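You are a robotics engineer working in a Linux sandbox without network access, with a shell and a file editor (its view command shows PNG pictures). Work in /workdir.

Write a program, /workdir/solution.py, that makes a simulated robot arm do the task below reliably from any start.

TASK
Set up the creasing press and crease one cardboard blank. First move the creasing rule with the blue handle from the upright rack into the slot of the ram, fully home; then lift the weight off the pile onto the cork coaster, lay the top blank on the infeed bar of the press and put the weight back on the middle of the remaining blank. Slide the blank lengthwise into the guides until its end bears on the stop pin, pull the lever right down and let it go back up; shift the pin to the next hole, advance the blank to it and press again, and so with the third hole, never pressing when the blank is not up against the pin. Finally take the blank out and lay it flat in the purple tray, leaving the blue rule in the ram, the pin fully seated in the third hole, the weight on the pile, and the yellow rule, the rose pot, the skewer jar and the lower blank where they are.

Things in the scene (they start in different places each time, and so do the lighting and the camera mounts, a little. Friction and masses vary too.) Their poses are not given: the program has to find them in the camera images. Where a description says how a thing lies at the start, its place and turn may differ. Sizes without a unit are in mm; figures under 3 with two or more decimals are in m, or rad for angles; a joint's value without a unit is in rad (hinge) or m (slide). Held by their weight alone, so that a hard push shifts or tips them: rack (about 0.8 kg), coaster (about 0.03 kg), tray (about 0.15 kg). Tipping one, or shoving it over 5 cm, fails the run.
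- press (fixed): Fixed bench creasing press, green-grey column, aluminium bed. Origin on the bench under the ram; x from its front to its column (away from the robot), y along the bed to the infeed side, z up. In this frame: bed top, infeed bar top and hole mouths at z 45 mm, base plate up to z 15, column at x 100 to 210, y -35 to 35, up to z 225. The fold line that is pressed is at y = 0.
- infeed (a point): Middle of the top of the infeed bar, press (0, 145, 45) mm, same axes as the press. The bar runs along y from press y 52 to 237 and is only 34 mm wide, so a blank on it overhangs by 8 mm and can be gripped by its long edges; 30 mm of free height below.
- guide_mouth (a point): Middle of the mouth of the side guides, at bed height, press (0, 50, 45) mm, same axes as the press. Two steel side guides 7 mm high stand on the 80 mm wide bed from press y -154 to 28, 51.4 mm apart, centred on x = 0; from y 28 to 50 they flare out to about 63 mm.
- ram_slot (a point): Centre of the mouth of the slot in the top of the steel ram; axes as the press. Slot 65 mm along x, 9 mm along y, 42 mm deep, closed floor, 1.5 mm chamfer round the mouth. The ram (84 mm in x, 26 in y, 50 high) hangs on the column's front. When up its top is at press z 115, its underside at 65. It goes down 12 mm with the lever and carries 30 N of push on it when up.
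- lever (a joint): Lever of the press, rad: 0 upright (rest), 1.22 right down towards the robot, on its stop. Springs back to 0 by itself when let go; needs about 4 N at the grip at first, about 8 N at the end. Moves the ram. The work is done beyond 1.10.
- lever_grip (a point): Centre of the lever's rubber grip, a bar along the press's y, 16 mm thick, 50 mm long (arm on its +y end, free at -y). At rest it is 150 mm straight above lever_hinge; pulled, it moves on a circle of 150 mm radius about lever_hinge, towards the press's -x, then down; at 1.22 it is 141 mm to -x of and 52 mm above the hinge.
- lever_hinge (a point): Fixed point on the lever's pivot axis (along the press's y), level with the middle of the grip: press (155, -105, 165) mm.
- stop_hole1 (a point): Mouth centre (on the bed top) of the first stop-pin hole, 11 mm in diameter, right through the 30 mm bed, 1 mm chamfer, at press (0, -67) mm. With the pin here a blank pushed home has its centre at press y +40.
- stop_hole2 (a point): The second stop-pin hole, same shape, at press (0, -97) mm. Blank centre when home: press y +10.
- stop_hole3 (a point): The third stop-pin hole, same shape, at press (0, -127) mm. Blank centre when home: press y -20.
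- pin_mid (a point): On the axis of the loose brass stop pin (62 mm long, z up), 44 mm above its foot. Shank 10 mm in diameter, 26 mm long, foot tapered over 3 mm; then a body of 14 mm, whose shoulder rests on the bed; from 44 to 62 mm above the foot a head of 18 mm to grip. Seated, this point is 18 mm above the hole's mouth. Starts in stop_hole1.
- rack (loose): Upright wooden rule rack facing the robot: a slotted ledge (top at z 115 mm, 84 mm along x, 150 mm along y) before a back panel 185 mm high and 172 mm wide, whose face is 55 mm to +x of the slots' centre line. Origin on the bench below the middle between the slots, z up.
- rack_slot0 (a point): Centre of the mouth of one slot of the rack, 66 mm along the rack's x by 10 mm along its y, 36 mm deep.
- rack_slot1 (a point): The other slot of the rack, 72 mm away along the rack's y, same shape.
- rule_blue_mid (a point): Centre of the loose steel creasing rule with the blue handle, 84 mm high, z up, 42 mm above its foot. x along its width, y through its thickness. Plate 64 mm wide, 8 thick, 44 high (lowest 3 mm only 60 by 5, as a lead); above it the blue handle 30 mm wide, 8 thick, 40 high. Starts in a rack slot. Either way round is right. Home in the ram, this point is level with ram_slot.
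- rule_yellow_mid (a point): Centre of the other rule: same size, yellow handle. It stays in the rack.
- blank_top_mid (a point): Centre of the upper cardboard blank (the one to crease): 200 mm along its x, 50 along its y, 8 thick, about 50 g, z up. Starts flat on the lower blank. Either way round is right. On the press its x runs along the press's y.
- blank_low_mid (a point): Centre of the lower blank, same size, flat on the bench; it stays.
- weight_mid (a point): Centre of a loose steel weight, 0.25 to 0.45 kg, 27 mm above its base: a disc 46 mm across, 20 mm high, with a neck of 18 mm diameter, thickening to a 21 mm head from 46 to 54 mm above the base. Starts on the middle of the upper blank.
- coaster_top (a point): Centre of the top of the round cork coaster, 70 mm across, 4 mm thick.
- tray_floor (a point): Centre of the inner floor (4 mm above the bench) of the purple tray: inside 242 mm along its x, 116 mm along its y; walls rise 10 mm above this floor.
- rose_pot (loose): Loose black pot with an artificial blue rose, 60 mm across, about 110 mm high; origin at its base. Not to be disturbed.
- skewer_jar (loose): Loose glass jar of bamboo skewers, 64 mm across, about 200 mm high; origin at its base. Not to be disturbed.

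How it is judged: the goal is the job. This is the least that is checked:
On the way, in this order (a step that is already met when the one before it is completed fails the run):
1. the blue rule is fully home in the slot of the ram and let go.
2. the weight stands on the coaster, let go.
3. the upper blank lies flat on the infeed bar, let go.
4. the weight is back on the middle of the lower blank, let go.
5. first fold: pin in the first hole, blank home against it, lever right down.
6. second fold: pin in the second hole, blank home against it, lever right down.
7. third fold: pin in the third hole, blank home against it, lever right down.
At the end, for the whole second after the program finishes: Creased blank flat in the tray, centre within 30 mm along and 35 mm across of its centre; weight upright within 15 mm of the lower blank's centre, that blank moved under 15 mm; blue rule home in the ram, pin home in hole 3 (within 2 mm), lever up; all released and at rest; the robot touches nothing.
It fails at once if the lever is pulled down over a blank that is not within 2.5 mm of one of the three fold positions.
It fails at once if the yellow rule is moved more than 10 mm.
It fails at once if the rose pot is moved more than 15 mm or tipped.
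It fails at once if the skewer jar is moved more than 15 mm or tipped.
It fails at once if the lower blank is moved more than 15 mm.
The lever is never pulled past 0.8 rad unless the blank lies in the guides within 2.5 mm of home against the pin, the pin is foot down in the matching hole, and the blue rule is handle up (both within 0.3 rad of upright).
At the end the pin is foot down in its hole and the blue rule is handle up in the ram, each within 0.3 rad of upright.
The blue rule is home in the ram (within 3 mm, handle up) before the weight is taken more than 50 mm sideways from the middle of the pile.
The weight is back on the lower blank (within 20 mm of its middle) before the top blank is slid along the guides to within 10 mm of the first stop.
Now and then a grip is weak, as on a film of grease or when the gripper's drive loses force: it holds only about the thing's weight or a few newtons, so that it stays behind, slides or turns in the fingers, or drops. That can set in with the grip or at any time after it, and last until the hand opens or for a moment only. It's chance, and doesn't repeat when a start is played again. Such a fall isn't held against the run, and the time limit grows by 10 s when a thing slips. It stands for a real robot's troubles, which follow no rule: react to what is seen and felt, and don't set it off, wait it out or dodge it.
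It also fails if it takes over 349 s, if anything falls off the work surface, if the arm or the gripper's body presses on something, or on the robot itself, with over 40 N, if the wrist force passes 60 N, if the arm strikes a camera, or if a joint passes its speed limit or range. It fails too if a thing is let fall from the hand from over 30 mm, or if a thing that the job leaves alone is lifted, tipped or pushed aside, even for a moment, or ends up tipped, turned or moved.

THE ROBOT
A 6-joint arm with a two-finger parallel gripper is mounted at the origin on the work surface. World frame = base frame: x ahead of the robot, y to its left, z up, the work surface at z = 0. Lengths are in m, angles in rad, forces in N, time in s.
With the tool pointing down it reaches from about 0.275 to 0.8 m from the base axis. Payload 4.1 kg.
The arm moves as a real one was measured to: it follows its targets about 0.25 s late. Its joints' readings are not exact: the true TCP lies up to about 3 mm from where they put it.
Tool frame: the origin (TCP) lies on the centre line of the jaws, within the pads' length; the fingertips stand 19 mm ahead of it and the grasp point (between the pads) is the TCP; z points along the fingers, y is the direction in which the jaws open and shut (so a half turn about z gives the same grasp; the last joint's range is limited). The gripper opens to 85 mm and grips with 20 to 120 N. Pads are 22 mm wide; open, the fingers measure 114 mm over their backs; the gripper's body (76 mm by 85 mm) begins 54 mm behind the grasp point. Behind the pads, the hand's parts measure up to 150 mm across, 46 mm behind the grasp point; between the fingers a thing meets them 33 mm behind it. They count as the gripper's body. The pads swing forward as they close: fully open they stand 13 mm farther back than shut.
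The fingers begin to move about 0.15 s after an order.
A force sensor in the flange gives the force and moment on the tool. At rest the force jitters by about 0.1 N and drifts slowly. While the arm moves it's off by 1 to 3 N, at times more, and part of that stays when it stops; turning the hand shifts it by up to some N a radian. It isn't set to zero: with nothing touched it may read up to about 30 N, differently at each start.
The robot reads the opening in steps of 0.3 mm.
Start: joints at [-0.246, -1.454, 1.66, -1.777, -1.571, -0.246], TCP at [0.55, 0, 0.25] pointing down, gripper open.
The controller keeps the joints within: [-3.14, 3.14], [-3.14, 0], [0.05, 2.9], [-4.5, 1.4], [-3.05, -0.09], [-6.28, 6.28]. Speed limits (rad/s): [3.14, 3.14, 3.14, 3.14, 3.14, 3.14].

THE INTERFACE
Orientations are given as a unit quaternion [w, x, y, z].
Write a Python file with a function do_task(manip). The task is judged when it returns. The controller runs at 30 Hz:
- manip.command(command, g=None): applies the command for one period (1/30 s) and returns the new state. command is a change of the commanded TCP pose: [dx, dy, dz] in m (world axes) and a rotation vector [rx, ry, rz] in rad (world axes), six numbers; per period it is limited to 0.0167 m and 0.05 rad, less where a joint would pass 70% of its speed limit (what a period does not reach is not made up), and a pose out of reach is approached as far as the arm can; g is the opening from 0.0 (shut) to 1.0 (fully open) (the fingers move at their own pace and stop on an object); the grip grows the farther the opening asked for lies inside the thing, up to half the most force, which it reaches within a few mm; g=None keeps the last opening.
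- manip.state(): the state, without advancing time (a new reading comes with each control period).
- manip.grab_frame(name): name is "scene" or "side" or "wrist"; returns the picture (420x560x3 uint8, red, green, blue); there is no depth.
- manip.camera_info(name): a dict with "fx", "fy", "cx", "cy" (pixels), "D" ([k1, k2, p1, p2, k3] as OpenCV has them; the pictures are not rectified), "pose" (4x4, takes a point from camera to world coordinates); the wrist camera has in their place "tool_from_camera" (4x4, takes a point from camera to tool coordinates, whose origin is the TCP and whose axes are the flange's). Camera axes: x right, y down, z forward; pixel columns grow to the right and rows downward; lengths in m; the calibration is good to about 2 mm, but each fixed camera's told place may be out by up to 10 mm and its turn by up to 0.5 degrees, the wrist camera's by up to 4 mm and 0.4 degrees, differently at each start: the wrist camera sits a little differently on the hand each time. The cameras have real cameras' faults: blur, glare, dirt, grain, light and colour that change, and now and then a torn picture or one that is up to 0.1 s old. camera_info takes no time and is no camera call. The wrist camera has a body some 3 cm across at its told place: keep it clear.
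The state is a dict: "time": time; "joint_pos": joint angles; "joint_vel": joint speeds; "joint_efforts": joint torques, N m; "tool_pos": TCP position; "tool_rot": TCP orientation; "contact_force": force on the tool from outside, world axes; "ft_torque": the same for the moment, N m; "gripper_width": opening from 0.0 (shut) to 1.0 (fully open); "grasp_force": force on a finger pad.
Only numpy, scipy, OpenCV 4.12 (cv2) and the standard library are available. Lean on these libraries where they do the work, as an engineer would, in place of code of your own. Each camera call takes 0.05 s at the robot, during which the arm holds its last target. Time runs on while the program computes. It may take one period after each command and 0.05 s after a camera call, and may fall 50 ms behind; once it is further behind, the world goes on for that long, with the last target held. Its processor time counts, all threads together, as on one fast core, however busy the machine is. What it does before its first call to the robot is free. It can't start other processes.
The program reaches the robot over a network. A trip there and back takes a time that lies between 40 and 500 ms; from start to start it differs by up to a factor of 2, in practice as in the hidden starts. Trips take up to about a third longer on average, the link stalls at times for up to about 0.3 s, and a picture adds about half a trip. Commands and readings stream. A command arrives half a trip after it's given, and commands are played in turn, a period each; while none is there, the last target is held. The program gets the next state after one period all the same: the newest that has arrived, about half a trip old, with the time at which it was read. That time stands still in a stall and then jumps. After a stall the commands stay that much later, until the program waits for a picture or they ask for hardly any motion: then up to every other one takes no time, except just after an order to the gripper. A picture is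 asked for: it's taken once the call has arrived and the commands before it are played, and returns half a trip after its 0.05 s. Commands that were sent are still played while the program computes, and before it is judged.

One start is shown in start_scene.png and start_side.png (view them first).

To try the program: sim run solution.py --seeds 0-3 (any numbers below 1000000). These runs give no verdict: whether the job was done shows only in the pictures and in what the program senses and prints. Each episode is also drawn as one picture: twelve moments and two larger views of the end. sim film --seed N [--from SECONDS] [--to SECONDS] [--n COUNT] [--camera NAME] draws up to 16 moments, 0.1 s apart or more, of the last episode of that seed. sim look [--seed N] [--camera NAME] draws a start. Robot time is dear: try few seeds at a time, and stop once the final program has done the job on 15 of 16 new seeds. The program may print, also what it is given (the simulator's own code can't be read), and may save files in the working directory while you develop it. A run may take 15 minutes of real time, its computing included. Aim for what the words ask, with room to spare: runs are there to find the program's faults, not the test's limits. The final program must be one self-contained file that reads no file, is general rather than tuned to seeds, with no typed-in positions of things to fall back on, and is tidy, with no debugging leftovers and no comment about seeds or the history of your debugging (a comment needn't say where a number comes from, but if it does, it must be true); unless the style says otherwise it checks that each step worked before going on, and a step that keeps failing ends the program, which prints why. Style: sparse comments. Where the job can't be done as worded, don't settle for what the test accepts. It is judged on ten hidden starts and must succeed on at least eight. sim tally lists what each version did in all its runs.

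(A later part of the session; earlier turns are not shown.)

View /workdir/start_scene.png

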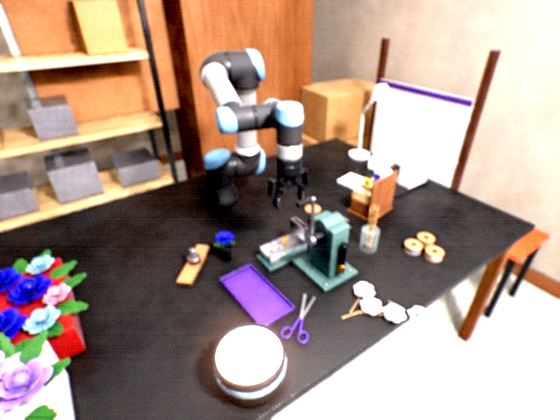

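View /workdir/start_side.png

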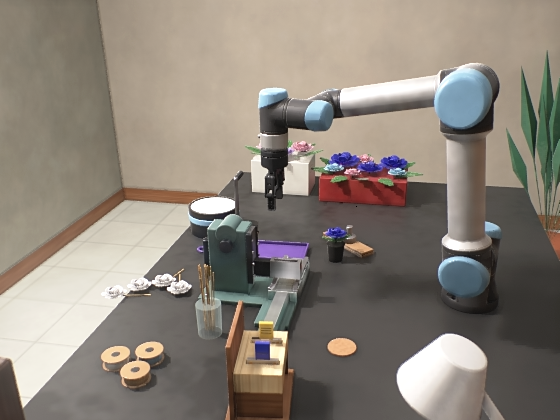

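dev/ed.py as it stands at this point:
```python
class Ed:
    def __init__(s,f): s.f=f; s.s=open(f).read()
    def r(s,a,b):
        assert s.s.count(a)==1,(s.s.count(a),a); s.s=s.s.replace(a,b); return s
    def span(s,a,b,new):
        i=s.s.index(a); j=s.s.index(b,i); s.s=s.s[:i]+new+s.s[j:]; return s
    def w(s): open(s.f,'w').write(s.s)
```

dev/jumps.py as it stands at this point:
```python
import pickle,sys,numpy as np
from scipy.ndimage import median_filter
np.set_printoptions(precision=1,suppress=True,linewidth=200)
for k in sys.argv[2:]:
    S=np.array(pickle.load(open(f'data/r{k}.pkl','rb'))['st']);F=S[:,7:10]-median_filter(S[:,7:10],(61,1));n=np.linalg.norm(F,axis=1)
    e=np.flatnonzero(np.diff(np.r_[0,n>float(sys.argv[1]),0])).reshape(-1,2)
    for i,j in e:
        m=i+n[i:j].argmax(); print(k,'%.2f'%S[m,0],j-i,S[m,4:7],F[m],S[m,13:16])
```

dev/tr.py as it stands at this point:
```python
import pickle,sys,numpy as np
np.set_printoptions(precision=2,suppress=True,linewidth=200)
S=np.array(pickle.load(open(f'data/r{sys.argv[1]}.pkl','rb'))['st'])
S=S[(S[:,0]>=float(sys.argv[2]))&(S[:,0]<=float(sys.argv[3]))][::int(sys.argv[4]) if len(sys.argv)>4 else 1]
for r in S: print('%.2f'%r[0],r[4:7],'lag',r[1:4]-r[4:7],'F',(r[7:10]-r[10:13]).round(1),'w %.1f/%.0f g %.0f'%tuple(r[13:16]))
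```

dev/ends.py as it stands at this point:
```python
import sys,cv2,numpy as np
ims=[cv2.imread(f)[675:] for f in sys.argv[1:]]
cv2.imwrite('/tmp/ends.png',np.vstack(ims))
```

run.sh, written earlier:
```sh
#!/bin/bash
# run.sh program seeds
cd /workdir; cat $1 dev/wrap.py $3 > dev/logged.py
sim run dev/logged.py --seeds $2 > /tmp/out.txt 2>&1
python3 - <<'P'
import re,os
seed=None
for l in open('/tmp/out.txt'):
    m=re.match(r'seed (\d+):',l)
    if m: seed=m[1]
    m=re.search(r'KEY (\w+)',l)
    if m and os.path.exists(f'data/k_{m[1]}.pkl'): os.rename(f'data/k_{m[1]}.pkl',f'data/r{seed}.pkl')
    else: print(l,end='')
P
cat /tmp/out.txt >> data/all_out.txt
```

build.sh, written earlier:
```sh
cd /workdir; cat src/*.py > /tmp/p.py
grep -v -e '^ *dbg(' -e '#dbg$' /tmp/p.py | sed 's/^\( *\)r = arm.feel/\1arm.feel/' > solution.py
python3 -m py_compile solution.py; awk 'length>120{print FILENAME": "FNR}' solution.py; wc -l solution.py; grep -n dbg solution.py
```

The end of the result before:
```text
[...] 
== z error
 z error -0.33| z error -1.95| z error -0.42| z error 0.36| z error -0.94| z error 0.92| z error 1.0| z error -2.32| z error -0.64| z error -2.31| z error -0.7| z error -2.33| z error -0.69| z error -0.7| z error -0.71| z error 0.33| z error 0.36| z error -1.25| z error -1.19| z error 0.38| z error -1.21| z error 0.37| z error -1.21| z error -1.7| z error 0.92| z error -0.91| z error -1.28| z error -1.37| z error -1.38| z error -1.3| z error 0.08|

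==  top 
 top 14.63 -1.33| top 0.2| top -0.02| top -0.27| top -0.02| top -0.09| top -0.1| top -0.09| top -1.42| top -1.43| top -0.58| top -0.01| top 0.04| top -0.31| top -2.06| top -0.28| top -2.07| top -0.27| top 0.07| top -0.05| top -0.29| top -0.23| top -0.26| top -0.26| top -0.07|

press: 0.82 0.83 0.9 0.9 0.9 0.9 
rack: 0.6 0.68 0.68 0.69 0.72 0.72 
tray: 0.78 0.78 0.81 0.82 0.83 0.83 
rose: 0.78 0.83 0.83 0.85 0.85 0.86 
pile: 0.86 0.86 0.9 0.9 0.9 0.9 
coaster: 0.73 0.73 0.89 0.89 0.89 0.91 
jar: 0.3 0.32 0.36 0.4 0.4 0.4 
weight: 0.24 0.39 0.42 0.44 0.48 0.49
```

```bash
cd /workdir && python3 - <<'E'
import sys; sys.path.insert(0,'dev')
from ed import Ed
e=Ed('src/d_job.py')
e.r("@@        if not stopped or np.arctan2(-x, z) < 1.17:","        if not stopped or reached < 1.17:")
e.r("[1] - 111 - home","[1] - 110 - home").r("abs(off) > 2.5 or","abs(off) > 2 or")
e.w()
E
bash dev/build.sh; grep -n " weight \[" data/all_out.txt | awk '$NF<0.56'; wc -l data/all_out.txt;  dev/run.sh /tmp/p.py 18-19 | grep -v -e ' drawn' -e 'caught' ; python3 dev/jumps.py 17 18 19
```

```text
1325 solution.py
109:      68.4 weight [ 403.44 -377.49   14.45] [-2.  -6.6  0. ] 0.42
111:      84.4 weight [402.4  202.9    2.45] [-2.6  0.4  0. ] 0.39
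116:     106.1 weight [402.8  203.3    2.45] [0.4 0.4 0. ] 0.48
118:     122.1 weight [ 407.24 -370.69    6.45] [1.8 0.2 0. ] 0.44
459:      40.5 weight [373.96 261.4    2.57] [-13.2   2.4 -41. ] 0.24
1094:      52.1 weight [ 402.7  -377.6    14.55] [-2.3 -2.6  0. ] 0.54
1097:      68.9 weight [405.4  203.9    2.55] [0.4 1.4 0. ] 0.52
1103:      91.4 weight [405.8  203.6    2.55] [ 0.4 -0.3  0. ] 0.49
1512 data/all_out.txt
seed 18: ran (260.91 s, 4.86 s of it while the program computed)
  peaks (forces smoothed over 0.04 s; joint_speed as a share of its limit): {'wrist_N': 23.35, 'joint_speed': 0.52}
  printed:
      10.1 press [507.5  47.5] -0.06 0.85
      21.6 press [507.92  43.76   0.51] -0.07 0.9 [ 3.3  -1.5   0.51]
      26.8 z error -1.91
      26.8 rack [385.  447.5] 0.0 0.8
      26.8 tray [ 470.  -312.5] 3.08 0.83
      26.8 rose [ 405.  -142.5] 0.0 0.73
      26.8 pile [ 515.  -452.5] 0.08 0.91
      26.8 coaster [312.5 287.5] 0.0 0.93
      26.8 jar [710.  262.5] 0.0 0.43
      32.5 rack [383.33 444.4   -1.4 ] 1.0 [-21.56  76.87]
      41.6   rule [0.25 0.   0.   0.  ] 0.61
      41.6   rule [0.  0.4 0.  0. ] 0.57
      51.1 insert [0. 0.] (0, 0) True 0.12 [0.17 0.18 9.43]
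      54.6 weight [ 511.7 -453.2   14.6] [-3.3 -0.7  0. ] 0.66
      54.6 grasp [0. 0.] 72.21 71.04
      71.3 weight down True [ 0.   -0.03 45.76]
      73.8 weight [311.9 286.8   2.6] [-0.6 -0.7  0. ] 0.72
      77.0 blank [ 513.69 -453.86    6.6 ] [-1.41 -1.25  0.  ] 0.01 1.0
      77.0 grasp [0. 0.] 72.96 68.73
      81.1 top -0.23
      98.1 blank down True [-0.02  0.11 18.43]
     100.6 blank [518.69 190.25  43.67] [0.1  0.91 0.  ] 0.0 1.0
     102.5 weight [313.3 287.5   2.6] [1.4 0.7 0. ] 0.77
     102.5 grasp [0. 0.] 71.43 73.0
     117.9 weight down True [ 0.06 -0.09 44.67]
     120.3 weight [ 513.39 -454.46    6.6 ] [-0.3 -0.6  0. ] 0.72
     128.8 slid [-0.93  0.29  0.81]
     131.4 in guides 105.5 0.87 next 0.06
     137.9 fed True -0.28 [0.91 4.38 0.19]
     140.9 in guides 39.5 0.83 next 0.04
     148.4 lever True 122.8 [3.44 1.18 2.98]
     168.3 insert [0. 0.] (0, 0) True 0.04 [-0.77  0.43  8.72]
     176.3 fed True -0.32 [0.69 4.75 0.49]
     179.2 in guides 9.5 0.83 next 0.07
     186.8 lever True 122.8 [2.84 1.04 3.24]
     205.8 insert [0. 0.] (0, 0) True 0.04 [-0.94  0.25  8.81]
     213.8 fed True -0.41 [-0.13  4.36  0.01]
     217.0 in guides -20.0 0.84 next 0.01
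     224.5 lever True 122.8 [3.01 1.12 2.84]
     233.3 slid [-0.03 -0.13 -0.09]
     235.8 in guides 81.0 0.87 next 0.06
     240.4 slid [ 0.23 -0.03  0.44]
     242.9 in guides 143.5 0.86 next 0.07
     244.1 blank [517.74 187.13  43.67] [-0.22  0.17  0.  ] -0.01 1.0
     244.1 grasp [0. 0.] 72.98 68.3
     256.6 blank down True [-0.03  0.05 18.57]
     259.1 blank [ 469.7  -312.67    2.6 ] [0.29 0.19 0.  ] 0.0 1.0
    done
seed 19: ran (247.17 s, 4.46 s of it while the program computed)
  peaks (forces smoothed over 0.04 s; joint_speed as a share of its limit): {'wrist_N': 26.26, 'joint_speed': 0.55}
  printed:
       9.5 press [465. -25.] -0.06 0.9
      20.5 press [460.14 -25.54  -0.76] -0.07 0.86 [ 2.11  1.35 -0.76]
      25.1 z error -0.35
      25.1 rack [525.  367.5] 0.0 0.77
      25.1 tray [ 592.5 -387.5] 3.12 0.82
      25.1 rose [337.5 -62.5] 0.0 0.83
      25.1 pile [ 407.5 -255. ] 3.04 0.93
      25.1 coaster [290. 335.] 0.0 0.93
      25.1 jar [667.5 280. ] 0.0 0.42
      30.7 rack [522.81 367.46  -1.11] 1.0 [-26.08  79.57]
      40.0   rule [ 0.75 -0.4   0.    0.  ] 0.67
      40.0   rule [ 0.   0.4 -2.   0. ] 0.67
      49.1 insert [0. 0.] (0, 0) True 0.37 [ 1.49 -0.28  8.54]
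      52.0 weight [ 406.5  -255.9    14.89] [-1.  -0.9  0. ] 0.71
      52.0 grasp [0. 0.] 73.0 73.0
      67.1 weight down True [ 0.08  0.05 45.31]
      69.4 weight [290.7  334.7    2.89] [ 0.7 -0.3  0. ] 0.74
      72.3 blank [ 404.54 -255.43    6.89] [2.9  0.73 0.  ] -0.01 1.0
      72.3 grasp [0. 0.] 60.45 68.37
      76.7 top -0.11
      91.9 blank down True [-0.01  0.08 18.5 ]
      94.3 blank [471.86 123.15  43.73] [-2.1   0.86  0.  ] -0.0 0.91
      96.2 weight [290.7  335.1    2.89] [0.  0.4 0. ] 0.74
      96.2 grasp [0. 0.] 73.0 73.0
     111.2 weight down True [ 0.06 -0.08 45.13]
     113.5 weight [ 405.24 -254.63    6.89] [0.7 0.8 0. ] 0.69
     120.2 slid [-2.21  0.12 -0.71]
     122.7 in guides 103.5 0.88 next 0.11
     128.9 fed True 0.03 [ 0.17  4.07 -0.19]
     131.7 in guides 40.5 0.85 next 0.01
     138.6 lever True 122.8 [3.58 1.61 5.09]
     157.5 insert [0. 0.] (0, 0) True -0.0 [-0.51  0.57  7.5 ]
     165.1 fed True -0.09 [0.47 4.58 0.51]
     167.9 in guides 10.5 0.84 next 0.14
     175.0 lever True 122.8 [3.91 1.97 2.89]
     193.3 insert [0. 0.] (0, 0) True -0.01 [-0.67  0.58  8.09]
     200.8 fed True -0.09 [ 0.18  4.91 -0.05]
     203.9 in guides -19.0 0.82 next 0.11
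     211.1 lever True 122.8 [3.43 1.48 3.35]
     219.8 slid [-0.31  0.   -0.85]
     222.2 in guides 81.0 0.88 next 0.14
     227.0 slid [-0.21 -0.29  0.76]
     229.5 in guides 144.0 0.87 next 0.12
     230.5 blank [471.01 117.7   43.73] [0.39 0.41 0.  ] -0.01 0.91
     230.5 grasp [0. 0.] 72.97 68.44
     242.9 blank down True [-0.01  0.03 17.92]
     245.4 blank [ 592.57 -387.96    2.89] [-0.08  0.46  0.  ] 0.0 1.0
    done
2 run
18 26.53 3 [514.7 143.5  62.5] [-9.8 -1.1 18.7] [-0.   0.   9.6]
18 71.11 1 [312.8 287.6  48.2] [-4.6 -3.8 17.7] [18.5 11.  60.1]
19 24.81 4 [467.5  74.2  62.7] [-11.3   0.3  22.7] [-0.   0.  11.4]
19 66.83 1 [290.3 335.2  48. ] [-4.4 -3.6 16.2] [18.5 11.  60.1]
```

```bash
cd /workdir && python3 dev/tr.py 19 134.5 140.5 8; sim run solution.py --seeds 200-205 | tee -a data/final_out.txt; sim tally | tail -1
```

```text
134.50 [ 607.07 -144.22  321.75] lag [-10.37   0.75  -0.95] F [ 0.3 -0.4  0.2] w 31.9/32 g 0
134.77 [ 598.27 -143.69  320.82] lag [-29.19   2.24  -3.65] F [ 9.3 -1.1  0.1] w 31.9/32 g 2
135.03 [ 575.11 -142.16  318.7 ] lag [-32.44   2.63 -10.36] F [ 5.4 -0.1  5.3] w 31.9/32 g 2
135.30 [ 548.98 -140.41  311.1 ] lag [-30.45   2.63 -16.65] F [ 4.2 -0.1  4.6] w 32.2/32 g 3
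135.57 [ 524.46 -138.68  298.27] lag [-26.72   2.4  -22.38] F [ 4.7 -1.6  5.2] w 32.2/32 g 3
135.83 [ 503.06 -137.16  280.66] lag [-21.81   2.06 -27.24] F [ 5.  -1.7  6.5] w 32.2/32 g 3
136.10 [ 485.78 -135.96  258.96] lag [-16.09   1.68 -30.93] F [ 2.8 -0.4  8.2] w 32.2/32 g 3
136.37 [ 473.35 -135.13  234.13] lag [ -8.7    1.21 -24.25] F [ 3.3 -1.1  7.8] w 32.2/32 g 3
136.63 [ 466.67 -134.47  215.31] lag [-2.07  0.55 -5.65] F [ 3.2 -0.5  7. ] w 32.2/32 g 3
136.90 [ 465.24 -134.28  211.25] lag [-0.65  0.36 -1.59] F [ 2.3 -2.7  7.4] w 32.2/32 g 3
137.17 [ 464.97 -134.24  210.47] lag [-1.06  0.37 -2.64] F [ 0.5 -0.3  1. ] w 32.2/32 g 3
137.43 [ 464.45 -134.17  209.06] lag [-1.07  0.33 -2.63] F [0.8 0.3 0.8] w 32.2/32 g 3
137.70 [ 463.95 -134.11  207.71] lag [-1.08  0.31 -2.63] F [1.4 0.6 1. ] w 32.2/32 g 3
137.97 [ 463.45 -134.06  206.37] lag [-1.08  0.29 -2.62] F [0.3 0.6 1.2] w 32.2/32 g 3
138.23 [ 462.95 -134.02  205.03] lag [-1.09  0.28 -2.62] F [0.8 0.7 1. ] w 32.2/32 g 3
138.50 [ 462.76 -134.02  204.23] lag [-0.31  0.25 -0.27] F [2.8 1.5 5.6] w 32.2/32 g 5
138.64 [ 462.78 -133.99  204.2 ] lag [-0.77  0.24 -1.4 ] F [3.6 1.6 5.1] w 32.2/32 g 5
139.03 [ 462.79 -133.96  204.26] lag [ 7.16 -0.34 16.85] F [3.8 1.3 3.7] w 32.2/32 g 5
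139.30 [ 465.76 -134.22  211.1 ] lag [34.53 -2.25 53.22] F [-1.2  2.7 -1.2] w 32.2/32 g 3
139.57 [ 486.95 -136.44  244.89] lag [56.88 -3.19 49.15] F [ 3.5  6.6 -5.1] w 32.2/32 g 3
139.83 [ 523.56 -139.55  279.72] lag [70.13 -3.71 26.63] F [  4.6   3.1 -10.8] w 32.2/32 g 2
140.10 [ 570.39 -143.03  301.25] lag [36.43 -1.19  5.8 ] F [ 0.9  1.5 -8.3] w 32.2/32 g 1
140.37 [ 600.57 -144.34  306.22] lag [6.25 0.12 0.83] F [-3.4  1.6 -7.6] w 31.9/32 g 0
seed 200: ran (253.67 s, 4.9 s of it while the program computed)
  peaks (forces smoothed over 0.04 s; joint_speed as a share of its limit): {'wrist_N': 21.35, 'joint_speed': 0.51}
  printed:
    143 s: the grip went weak
    183 s: the grip went weak
    done
seed 201: ran (259.77 s, 5.06 s of it while the program computed)
  peaks (forces smoothed over 0.04 s; joint_speed as a share of its limit): {'wrist_N': 16.48, 'joint_speed': 0.49}
  printed:
    34 s: the grip went weak
    113 s: the grip went weak
    done
seed 202: ran (266.69 s, 4.54 s of it while the program computed)
  peaks (forces smoothed over 0.04 s; joint_speed as a share of its limit): {'wrist_N': 23.64, 'joint_speed': 0.53}
  printed:
    57 s: the grip went weak
    129 s, feed the blank to stop 1: the blank stayed behind
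    done
seed 203: ran (254.77 s, 4.72 s of it while the program computed)
  peaks (forces smoothed over 0.04 s; joint_speed as a share of its limit): {'wrist_N': 20.5, 'joint_speed': 0.52}
  printed:
    done
seed 204: ran (262.72 s, 4.92 s of it while the program computed)
  peaks (forces smoothed over 0.04 s; joint_speed as a share of its limit): {'wrist_N': 20.06, 'joint_speed': 0.49}
  printed:
    127 s, feed the blank to stop 1: the blank stayed behind
    done
seed 205: ran (247.41 s, 5.12 s of it while the program computed)
  peaks (forces smoothed over 0.04 s; joint_speed as a share of its limit): {'wrist_N': 19.38, 'joint_speed': 0.5}
  printed:
    done
seed 200 drawn, picture: /workdir/pics/film_63_200.png
seed 201 drawn, picture: /workdir/pics/film_63_201.png
seed 202 drawn, picture: /workdir/pics/film_63_202.png
seed 203 drawn, picture: /workdir/pics/film_63_203.png
seed 204 drawn, picture: /workdir/pics/film_63_204.png
seed 205 drawn, picture: /workdir/pics/film_63_205.png
6 run
version 24, solution.py as it stands: 6 runs, on seeds 200-205; peak wrist force 24 N, highest fall 0 mm, largest shift of a thing to be left alone 0 mm
```

```bash
cd /workdir && python3 dev/ends.py pics/film_63_20{0,1,2,3,4,5}.png; sim film --seed 204 --from 121 --to 133 --n 16 --camera wrist;  sim film --seed 202 --from 123 --to 135 --n 16 --camera wrist
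```

View /tmp/ends.png

View /workdir/pics/part_6_204.png

View /workdir/pics/part_7_202.png

```text
picture: /workdir/pics/part_6_204.png
picture: /workdir/pics/part_7_202.png
```

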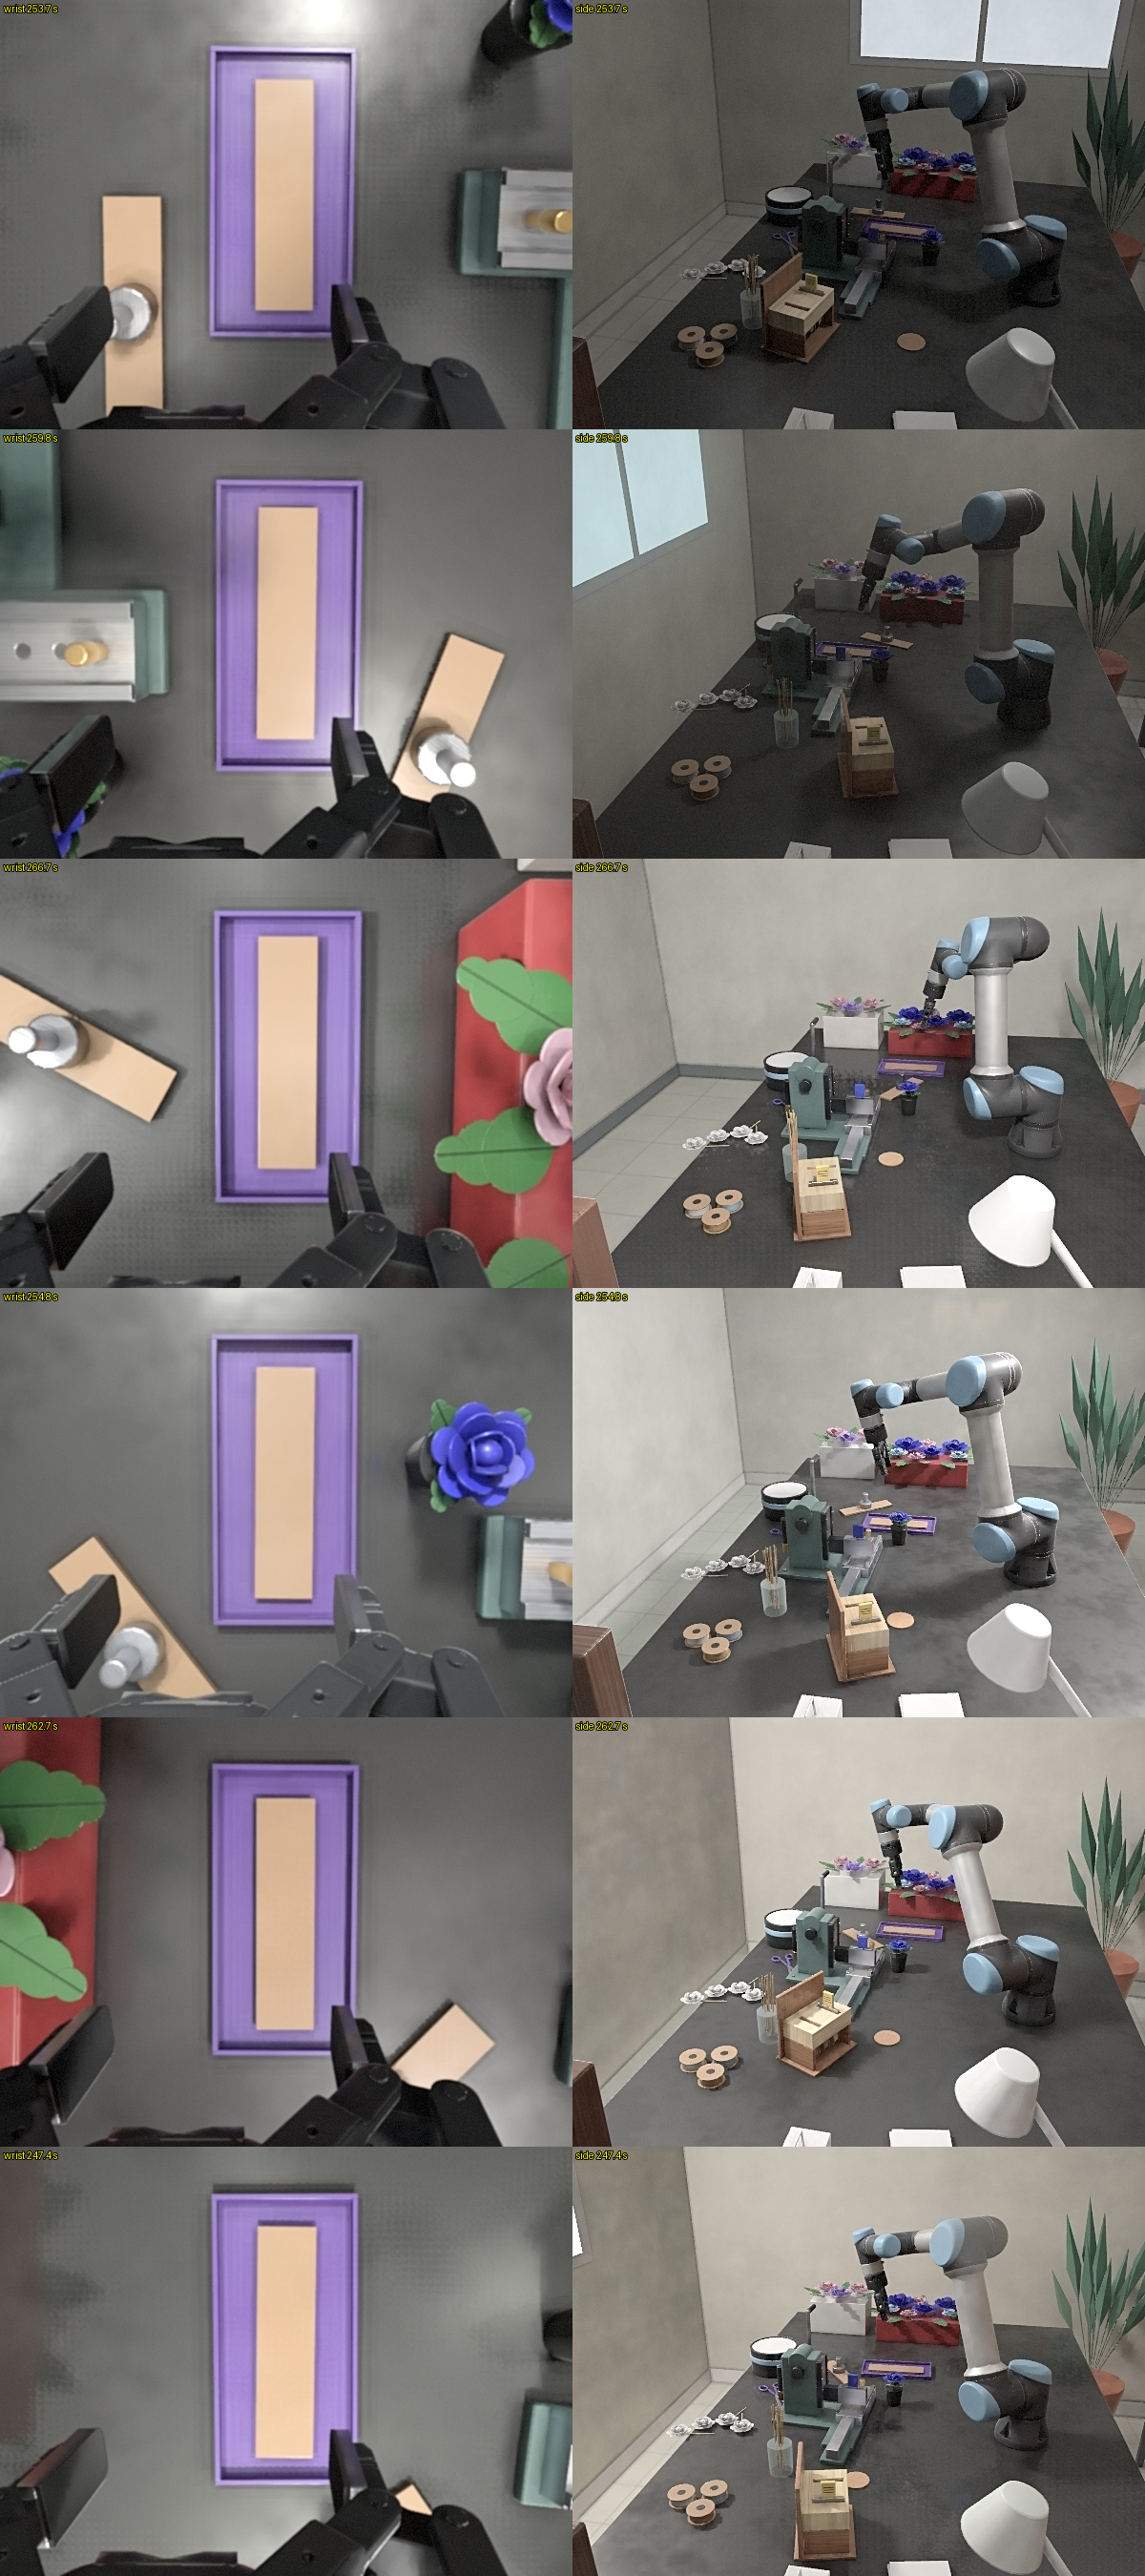

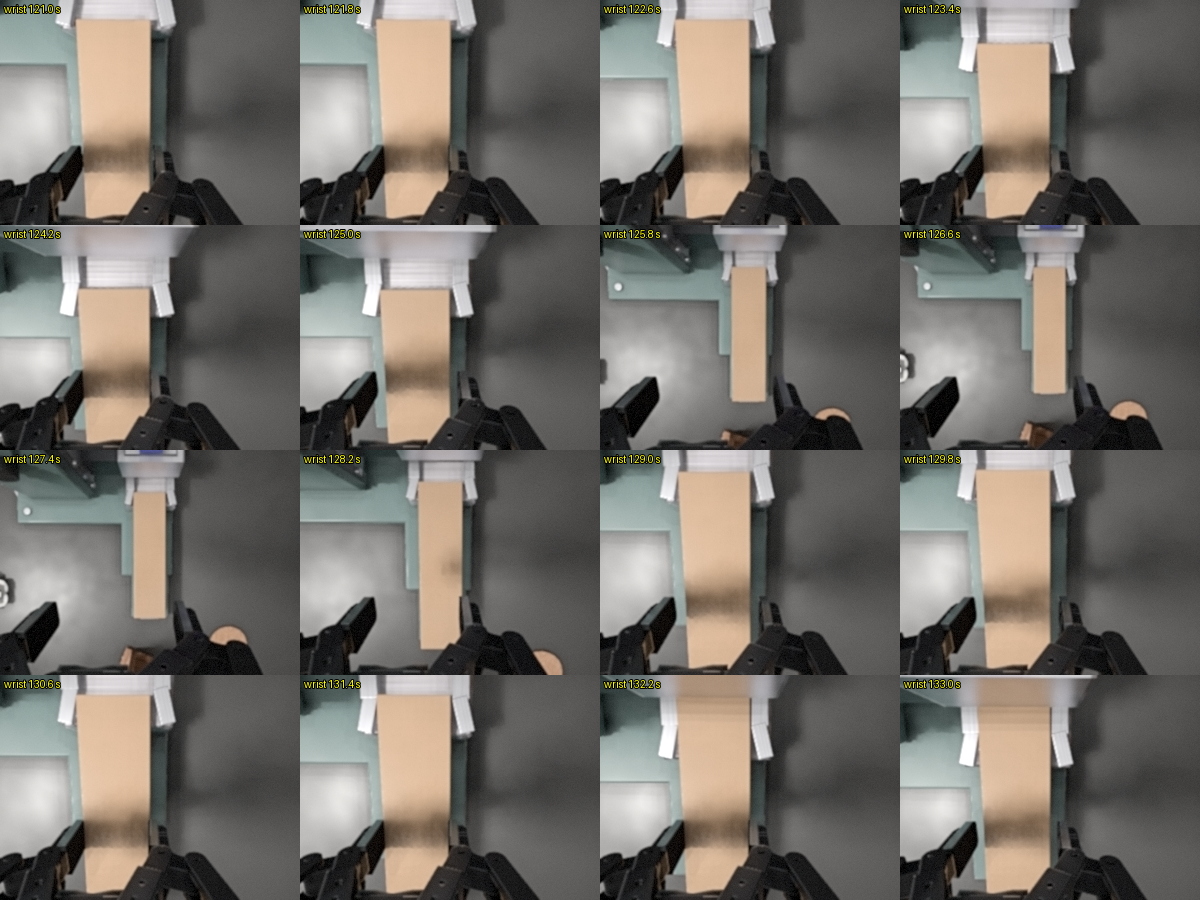

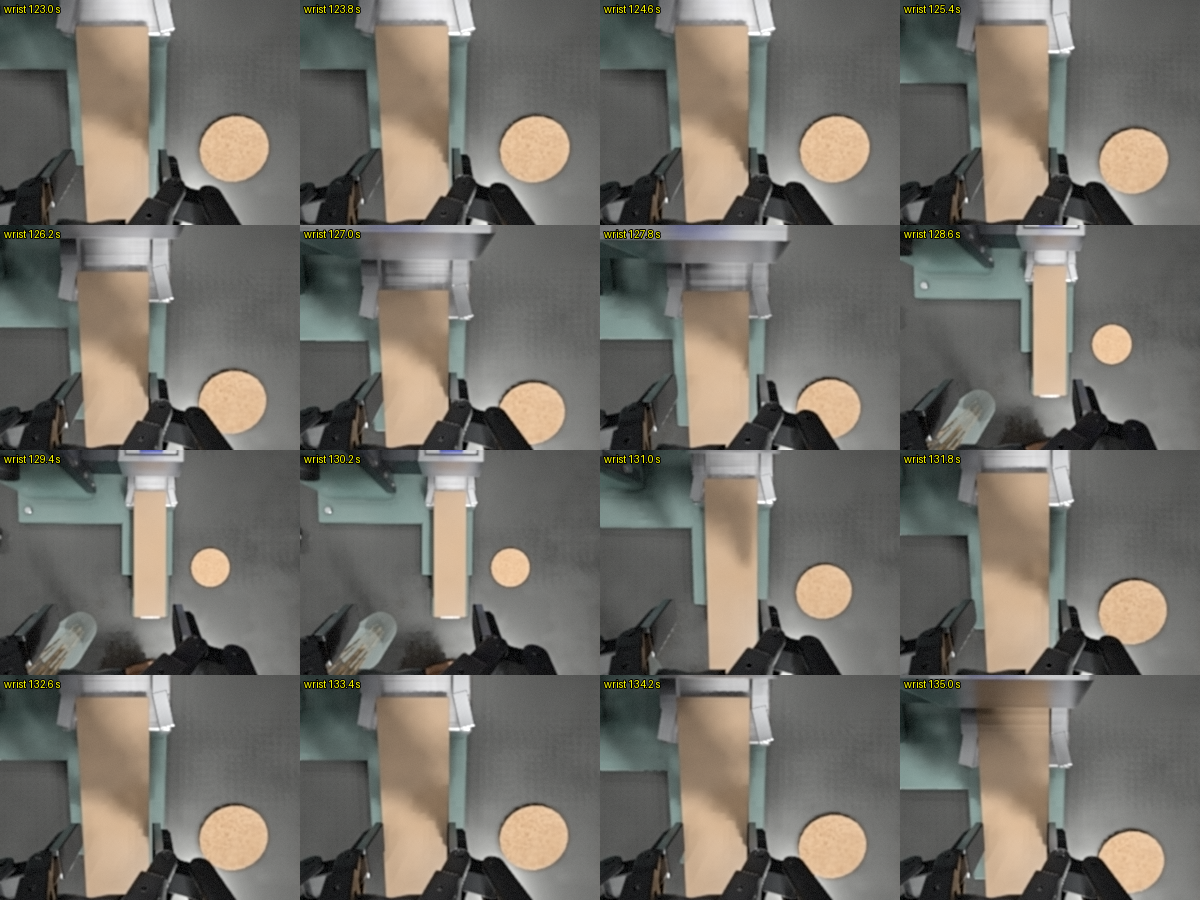

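```bash
cd /workdir && sim run solution.py --seeds 206-210 | tee -a data/final_out.txt; sim tally | tail -1
```

```text
seed 206: ran (248.37 s, 4.58 s of it while the program computed)
  peaks (forces smoothed over 0.04 s; joint_speed as a share of its limit): {'wrist_N': 19.24, 'joint_speed': 0.49}
  printed:
    done
seed 207: ran (253.47 s, 4.51 s of it while the program computed)
  peaks (forces smoothed over 0.04 s; joint_speed as a share of its limit): {'wrist_N': 18.91, 'joint_speed': 0.49}
  printed:
    done
seed 208: ran (260.04 s, 4.82 s of it while the program computed)
  peaks (forces smoothed over 0.04 s; joint_speed as a share of its limit): {'wrist_N': 24.88, 'joint_speed': 0.53}
  printed:
    84 s: the grip went weak
    190 s: the grip went weak
    done
seed 209: ran (252.95 s, 4.55 s of it while the program computed)
  peaks (forces smoothed over 0.04 s; joint_speed as a share of its limit): {'wrist_N': 21.27, 'joint_speed': 0.56}
  printed:
    done
seed 210: ran (267.97 s, 5.0 s of it while the program computed)
  peaks (forces smoothed over 0.04 s; joint_speed as a share of its limit): {'wrist_N': 18.69, 'joint_speed': 0.52}
  printed:
    116 s: the grip went weak
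    done
seed 206 drawn, picture: /workdir/pics/film_68_206.png
seed 207 drawn, picture: /workdir/pics/film_68_207.png
seed 208 drawn, picture: /workdir/pics/film_68_208.png
seed 209 drawn, picture: /workdir/pics/film_68_209.png
seed 210 drawn, picture: /workdir/pics/film_68_210.png
5 run
version 24, solution.py as it stands: 11 runs, on seeds 200-210; peak wrist force 25 N, highest fall 0 mm, largest shift of a thing to be left alone 0 mm
```

```bash
cd /workdir && python3 dev/ends.py pics/film_68_2{06,07,08,09,10}.png; sim run solution.py --seeds 211-215 | tee -a data/final_out.txt; sim tally
```

View /tmp/ends.png

```text
seed 211: ran (247.09 s, 4.58 s of it while the program computed)
  peaks (forces smoothed over 0.04 s; joint_speed as a share of its limit): {'wrist_N': 21.76, 'joint_speed': 0.51}
  printed:
    done
seed 212: ran (259.52 s, 4.82 s of it while the program computed)
  peaks (forces smoothed over 0.04 s; joint_speed as a share of its limit): {'wrist_N': 24.84, 'joint_speed': 0.51}
  printed:
    83 s: the grip went weak
    110 s: the grip went weak
    done
seed 213: ran (245.14 s, 4.68 s of it while the program computed)
  peaks (forces smoothed over 0.04 s; joint_speed as a share of its limit): {'wrist_N': 20.8, 'joint_speed': 0.54}
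  printed:
    done
seed 214: ran (260.71 s, 4.65 s of it while the program computed)
  peaks (forces smoothed over 0.04 s; joint_speed as a share of its limit): {'wrist_N': 19.69, 'joint_speed': 0.51}
  printed:
    36 s: the grip went weak
    done
seed 215: ran (277.19 s, 4.48 s of it while the program computed)
  peaks (forces smoothed over 0.04 s; joint_speed as a share of its limit): {'wrist_N': 22.02, 'joint_speed': 0.52}
  printed:
    85 s: the grip went weak
    114 s: the grip went weak
    done
seed 211 drawn, picture: /workdir/pics/film_73_211.png
seed 212 drawn, picture: /workdir/pics/film_73_212.png
seed 213 drawn, picture: /workdir/pics/film_73_213.png
seed 214 drawn, picture: /workdir/pics/film_73_214.png
seed 215 drawn, picture: /workdir/pics/film_73_215.png
5 run
versions 1-12: 25 runs
version 13, dev/logged_8-13.py: 6 runs, on seeds 8-13; peak wrist force 30 N, highest fall 0 mm, largest shift of a thing to be left alone 0 mm
version 14, dev/logged_13.py: 2 runs, on seeds 11,13; peak wrist force 28 N, highest fall 0 mm, largest shift of a thing to be left alone 0 mm
version 15, dev/logged_11,13,0,4,14,15.py: 6 runs, on seeds 0,4,11,13-15; peak wrist force 29 N, highest fall 0 mm, largest shift of a thing to be left alone 0 mm
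version 16, dev/logged_16.py: 1 runs, on seeds 16; peak wrist force 0 N, highest fall 0 mm, largest shift of a thing to be left alone 0 mm
version 17, dev/logged_17.py: 1 runs, on seeds 17; peak wrist force 0 N, highest fall 0 mm, largest shift of a thing to be left alone 0 mm
version 18, dev/logged_16.py: 1 runs, on seeds 16; peak wrist force 54 N, highest fall 148 mm, largest shift of a thing to be left alone 0 mm
version 19, dev/logged_17.py: 1 runs, on seeds 17; peak wrist force 23 N, highest fall 86 mm, largest shift of a thing to be left alone 0 mm
version 20, dev/logged_16.py: 1 runs, on seeds 16; peak wrist force 25 N, highest fall 162 mm, largest shift of a thing to be left alone 0 mm
version 21, solution.py: 10 runs, on seeds 100-109; peak wrist force 50 N, highest fall 0 mm, largest shift of a thing to be left alone 0 mm
version 22, dev/logged_107.py: 1 runs, on seeds 107; peak wrist force 30 N, highest fall 0 mm, largest shift of a thing to be left alone 0 mm
version 23, dev/logged_18-19.py: 2 runs, on seeds 18-19; peak wrist force 26 N, highest fall 0 mm, largest shift of a thing to be left alone 0 mm
version 24, solution.py as it stands: 16 runs, on seeds 200-215; peak wrist force 25 N, highest fall 0 mm, largest shift of a thing to be left alone 0 mm
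```

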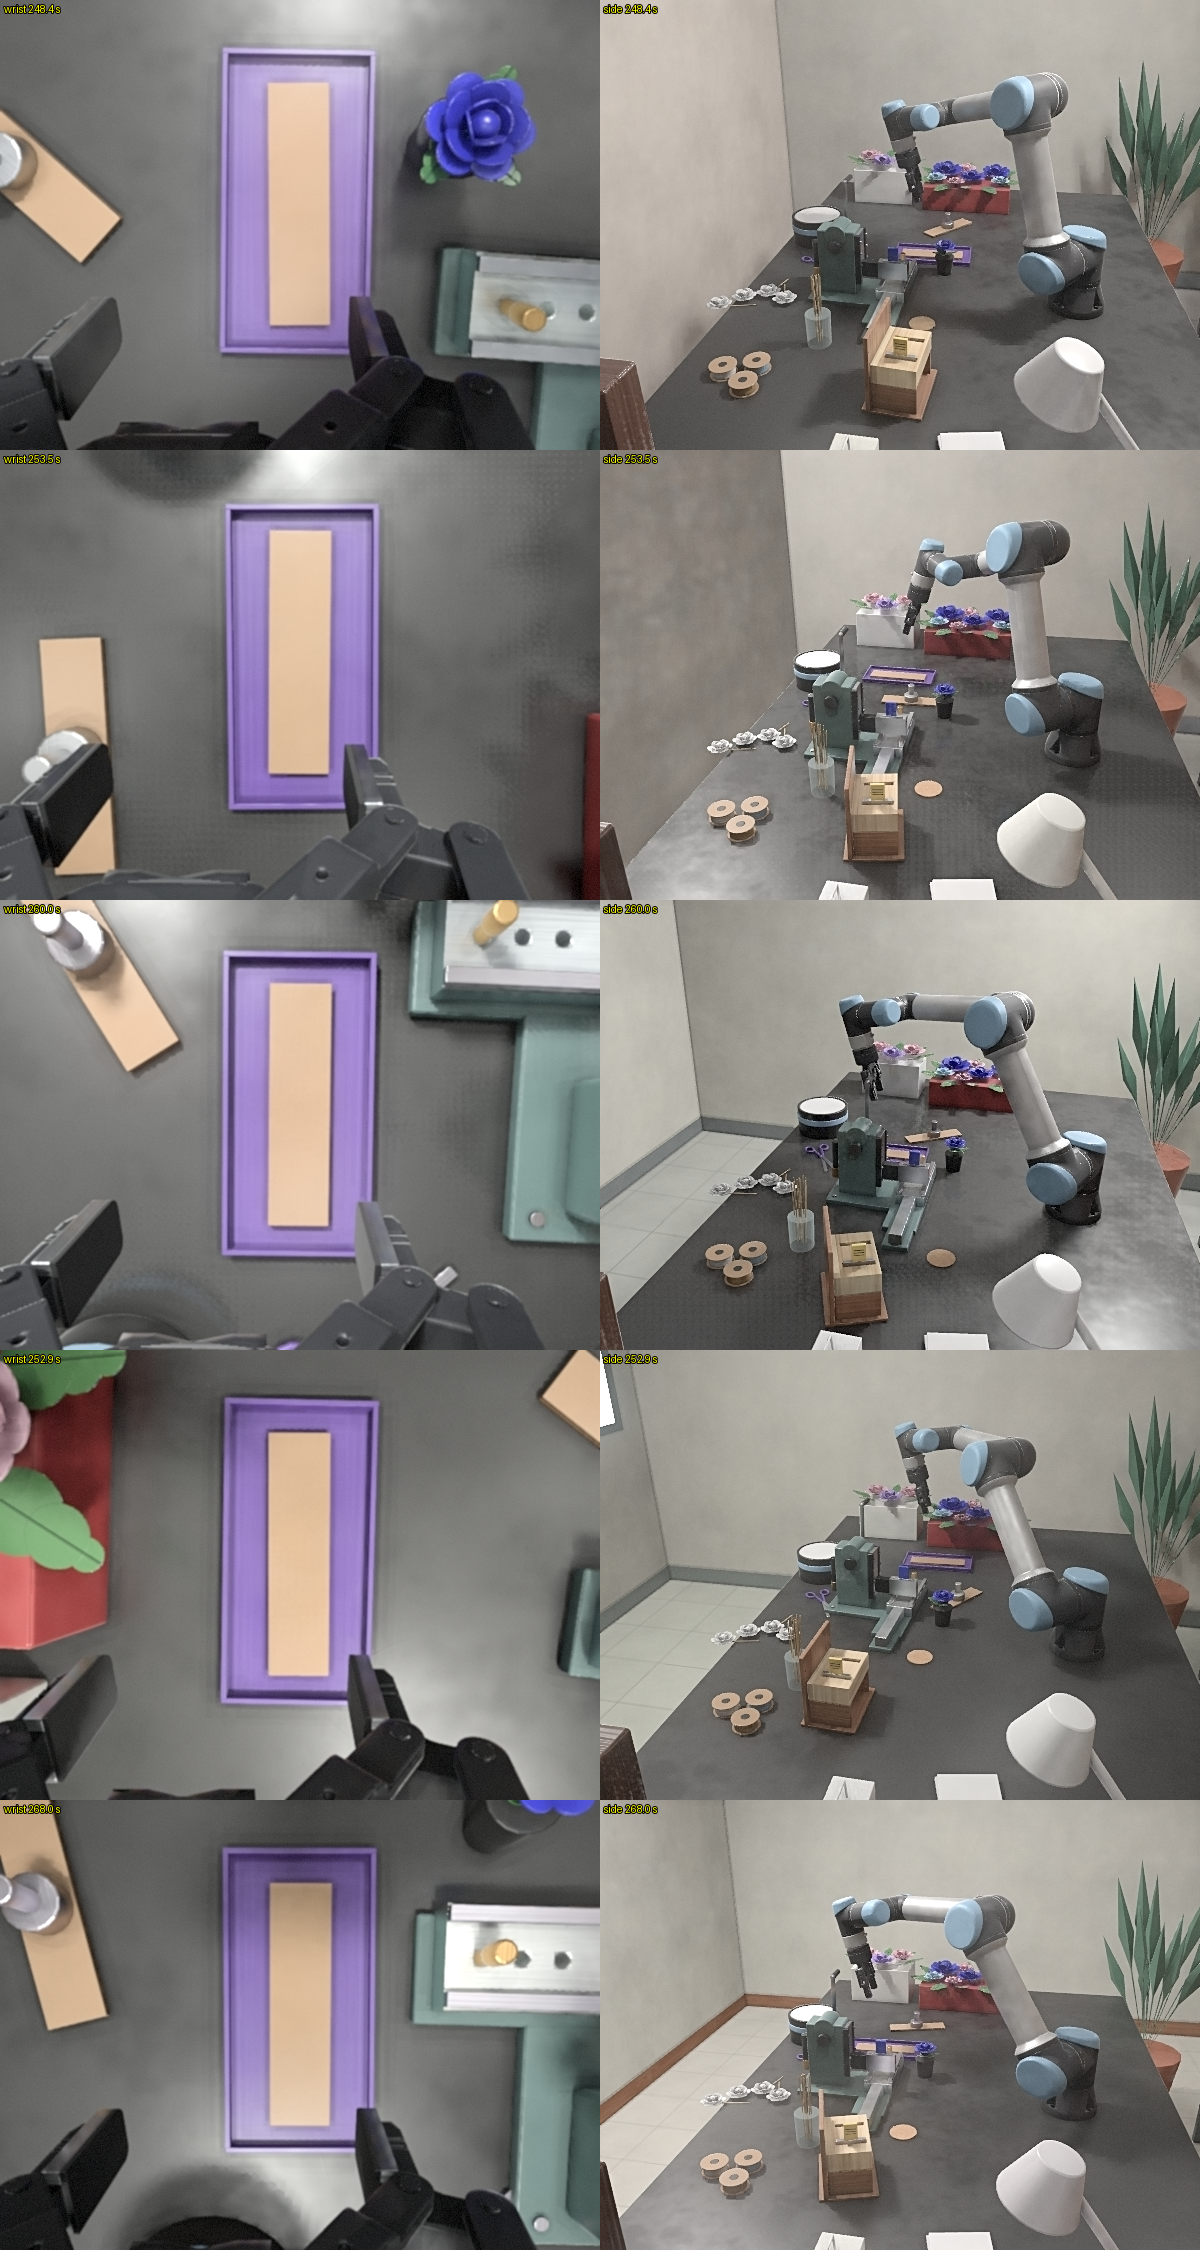

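```bash
cd /workdir && python3 dev/ends.py pics/film_73_21{1,2,3,4,5}.png; sed -n '/seed 200: ran/,$p' data/final_out.txt | grep -c "went weak"; grep -n "open(\|dbg\|pickle\|^import\|^from" solution.py
```

View /tmp/ends.png

```text
13
6:from collections import deque, namedtuple
7:from contextlib import suppress
8:from itertools import cycle, takewhile
10:import cv2
11:import numpy as np
12:from scipy import fft
13:from scipy.ndimage import gaussian_filter1d, uniform_filter1d
14:from scipy.optimize import least_squares
15:from scipy.spatial.transform import Rotation
```

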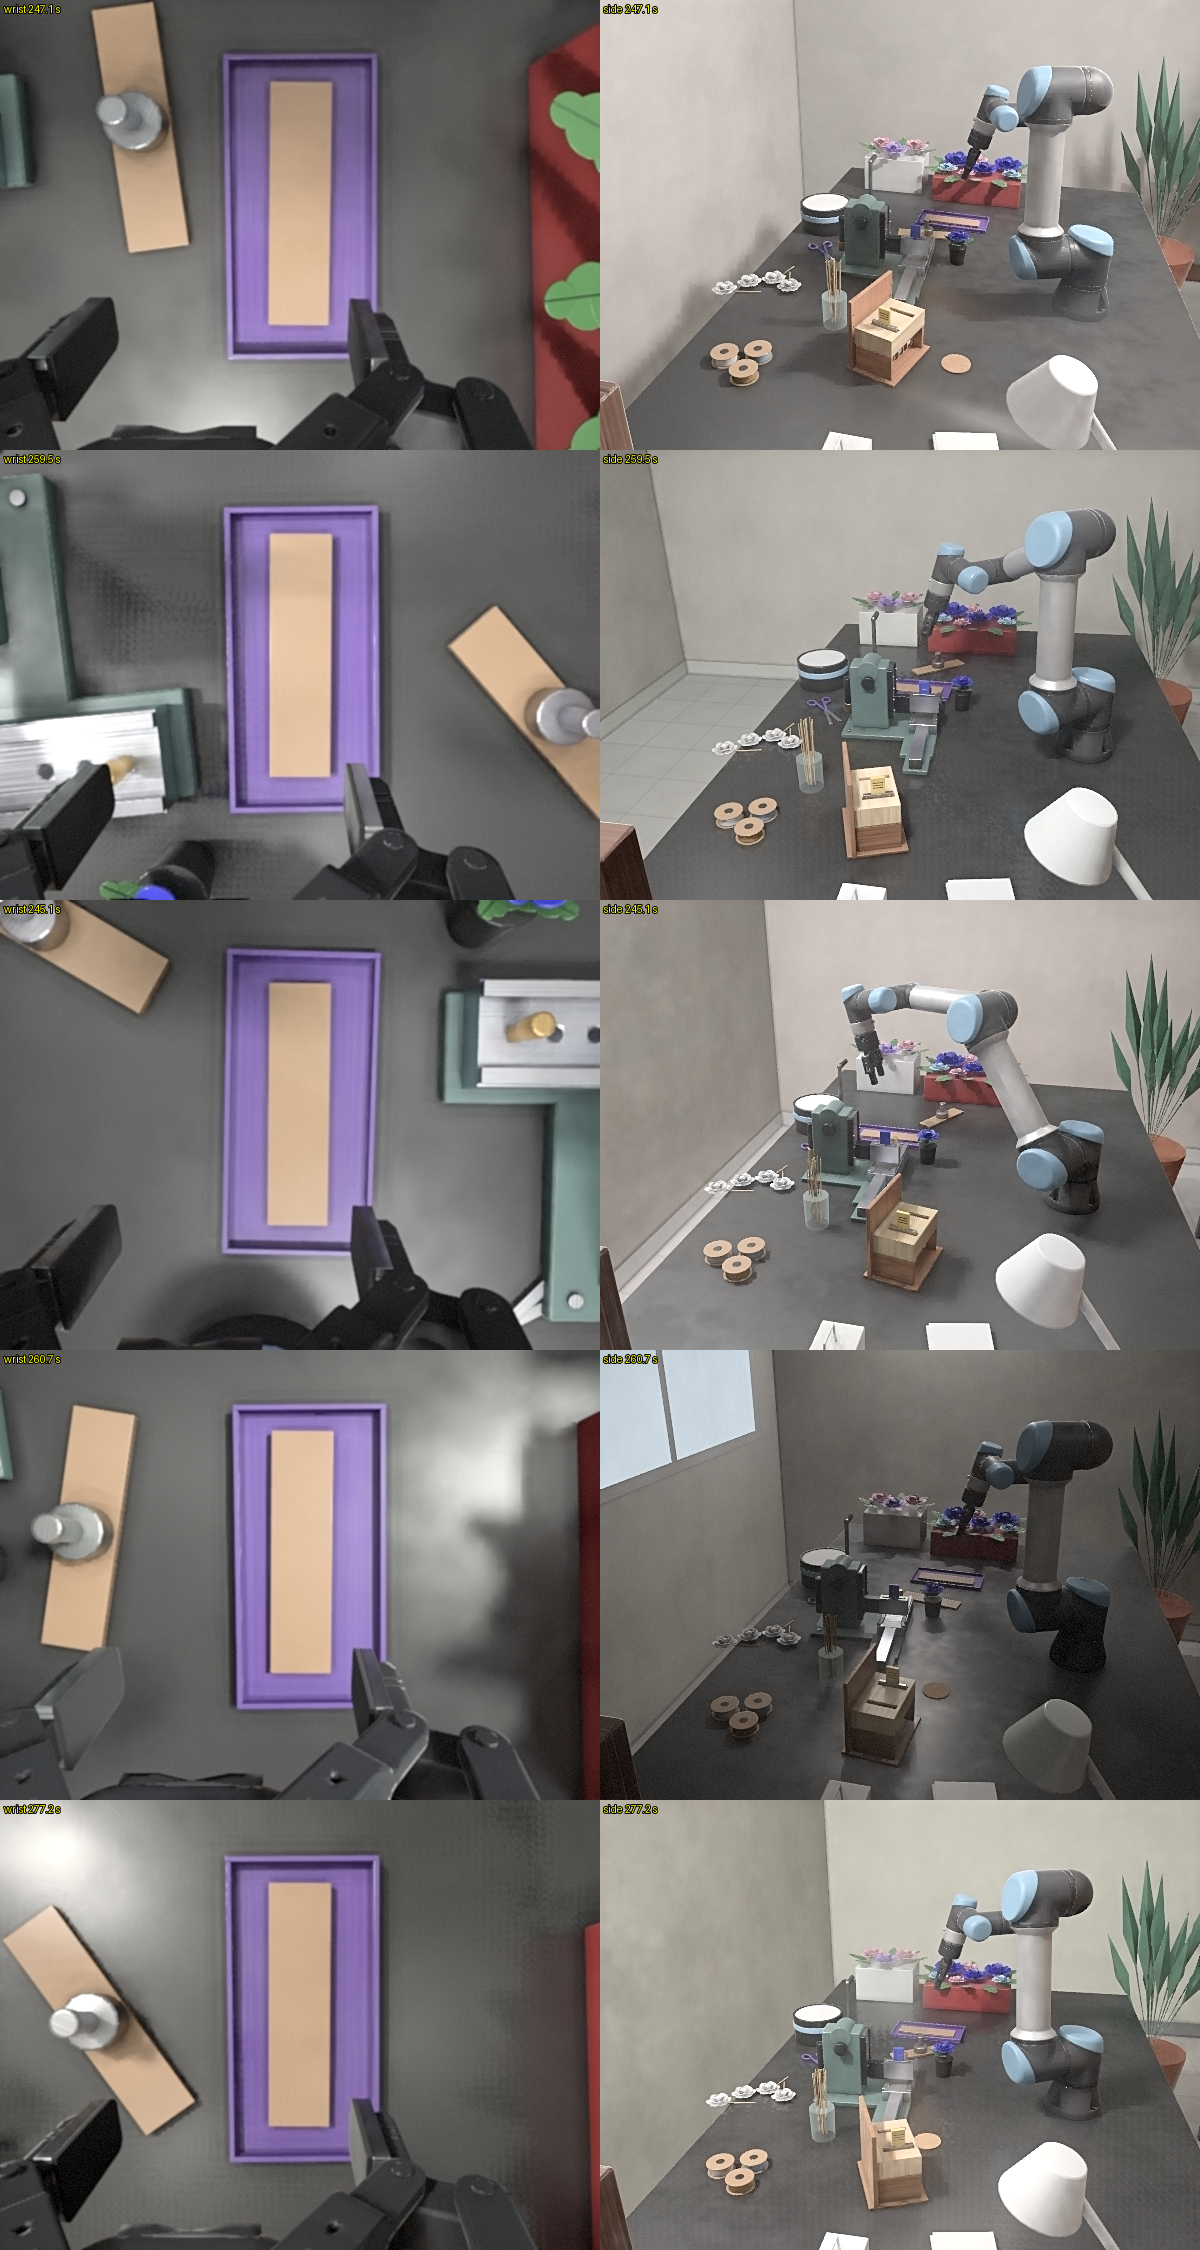

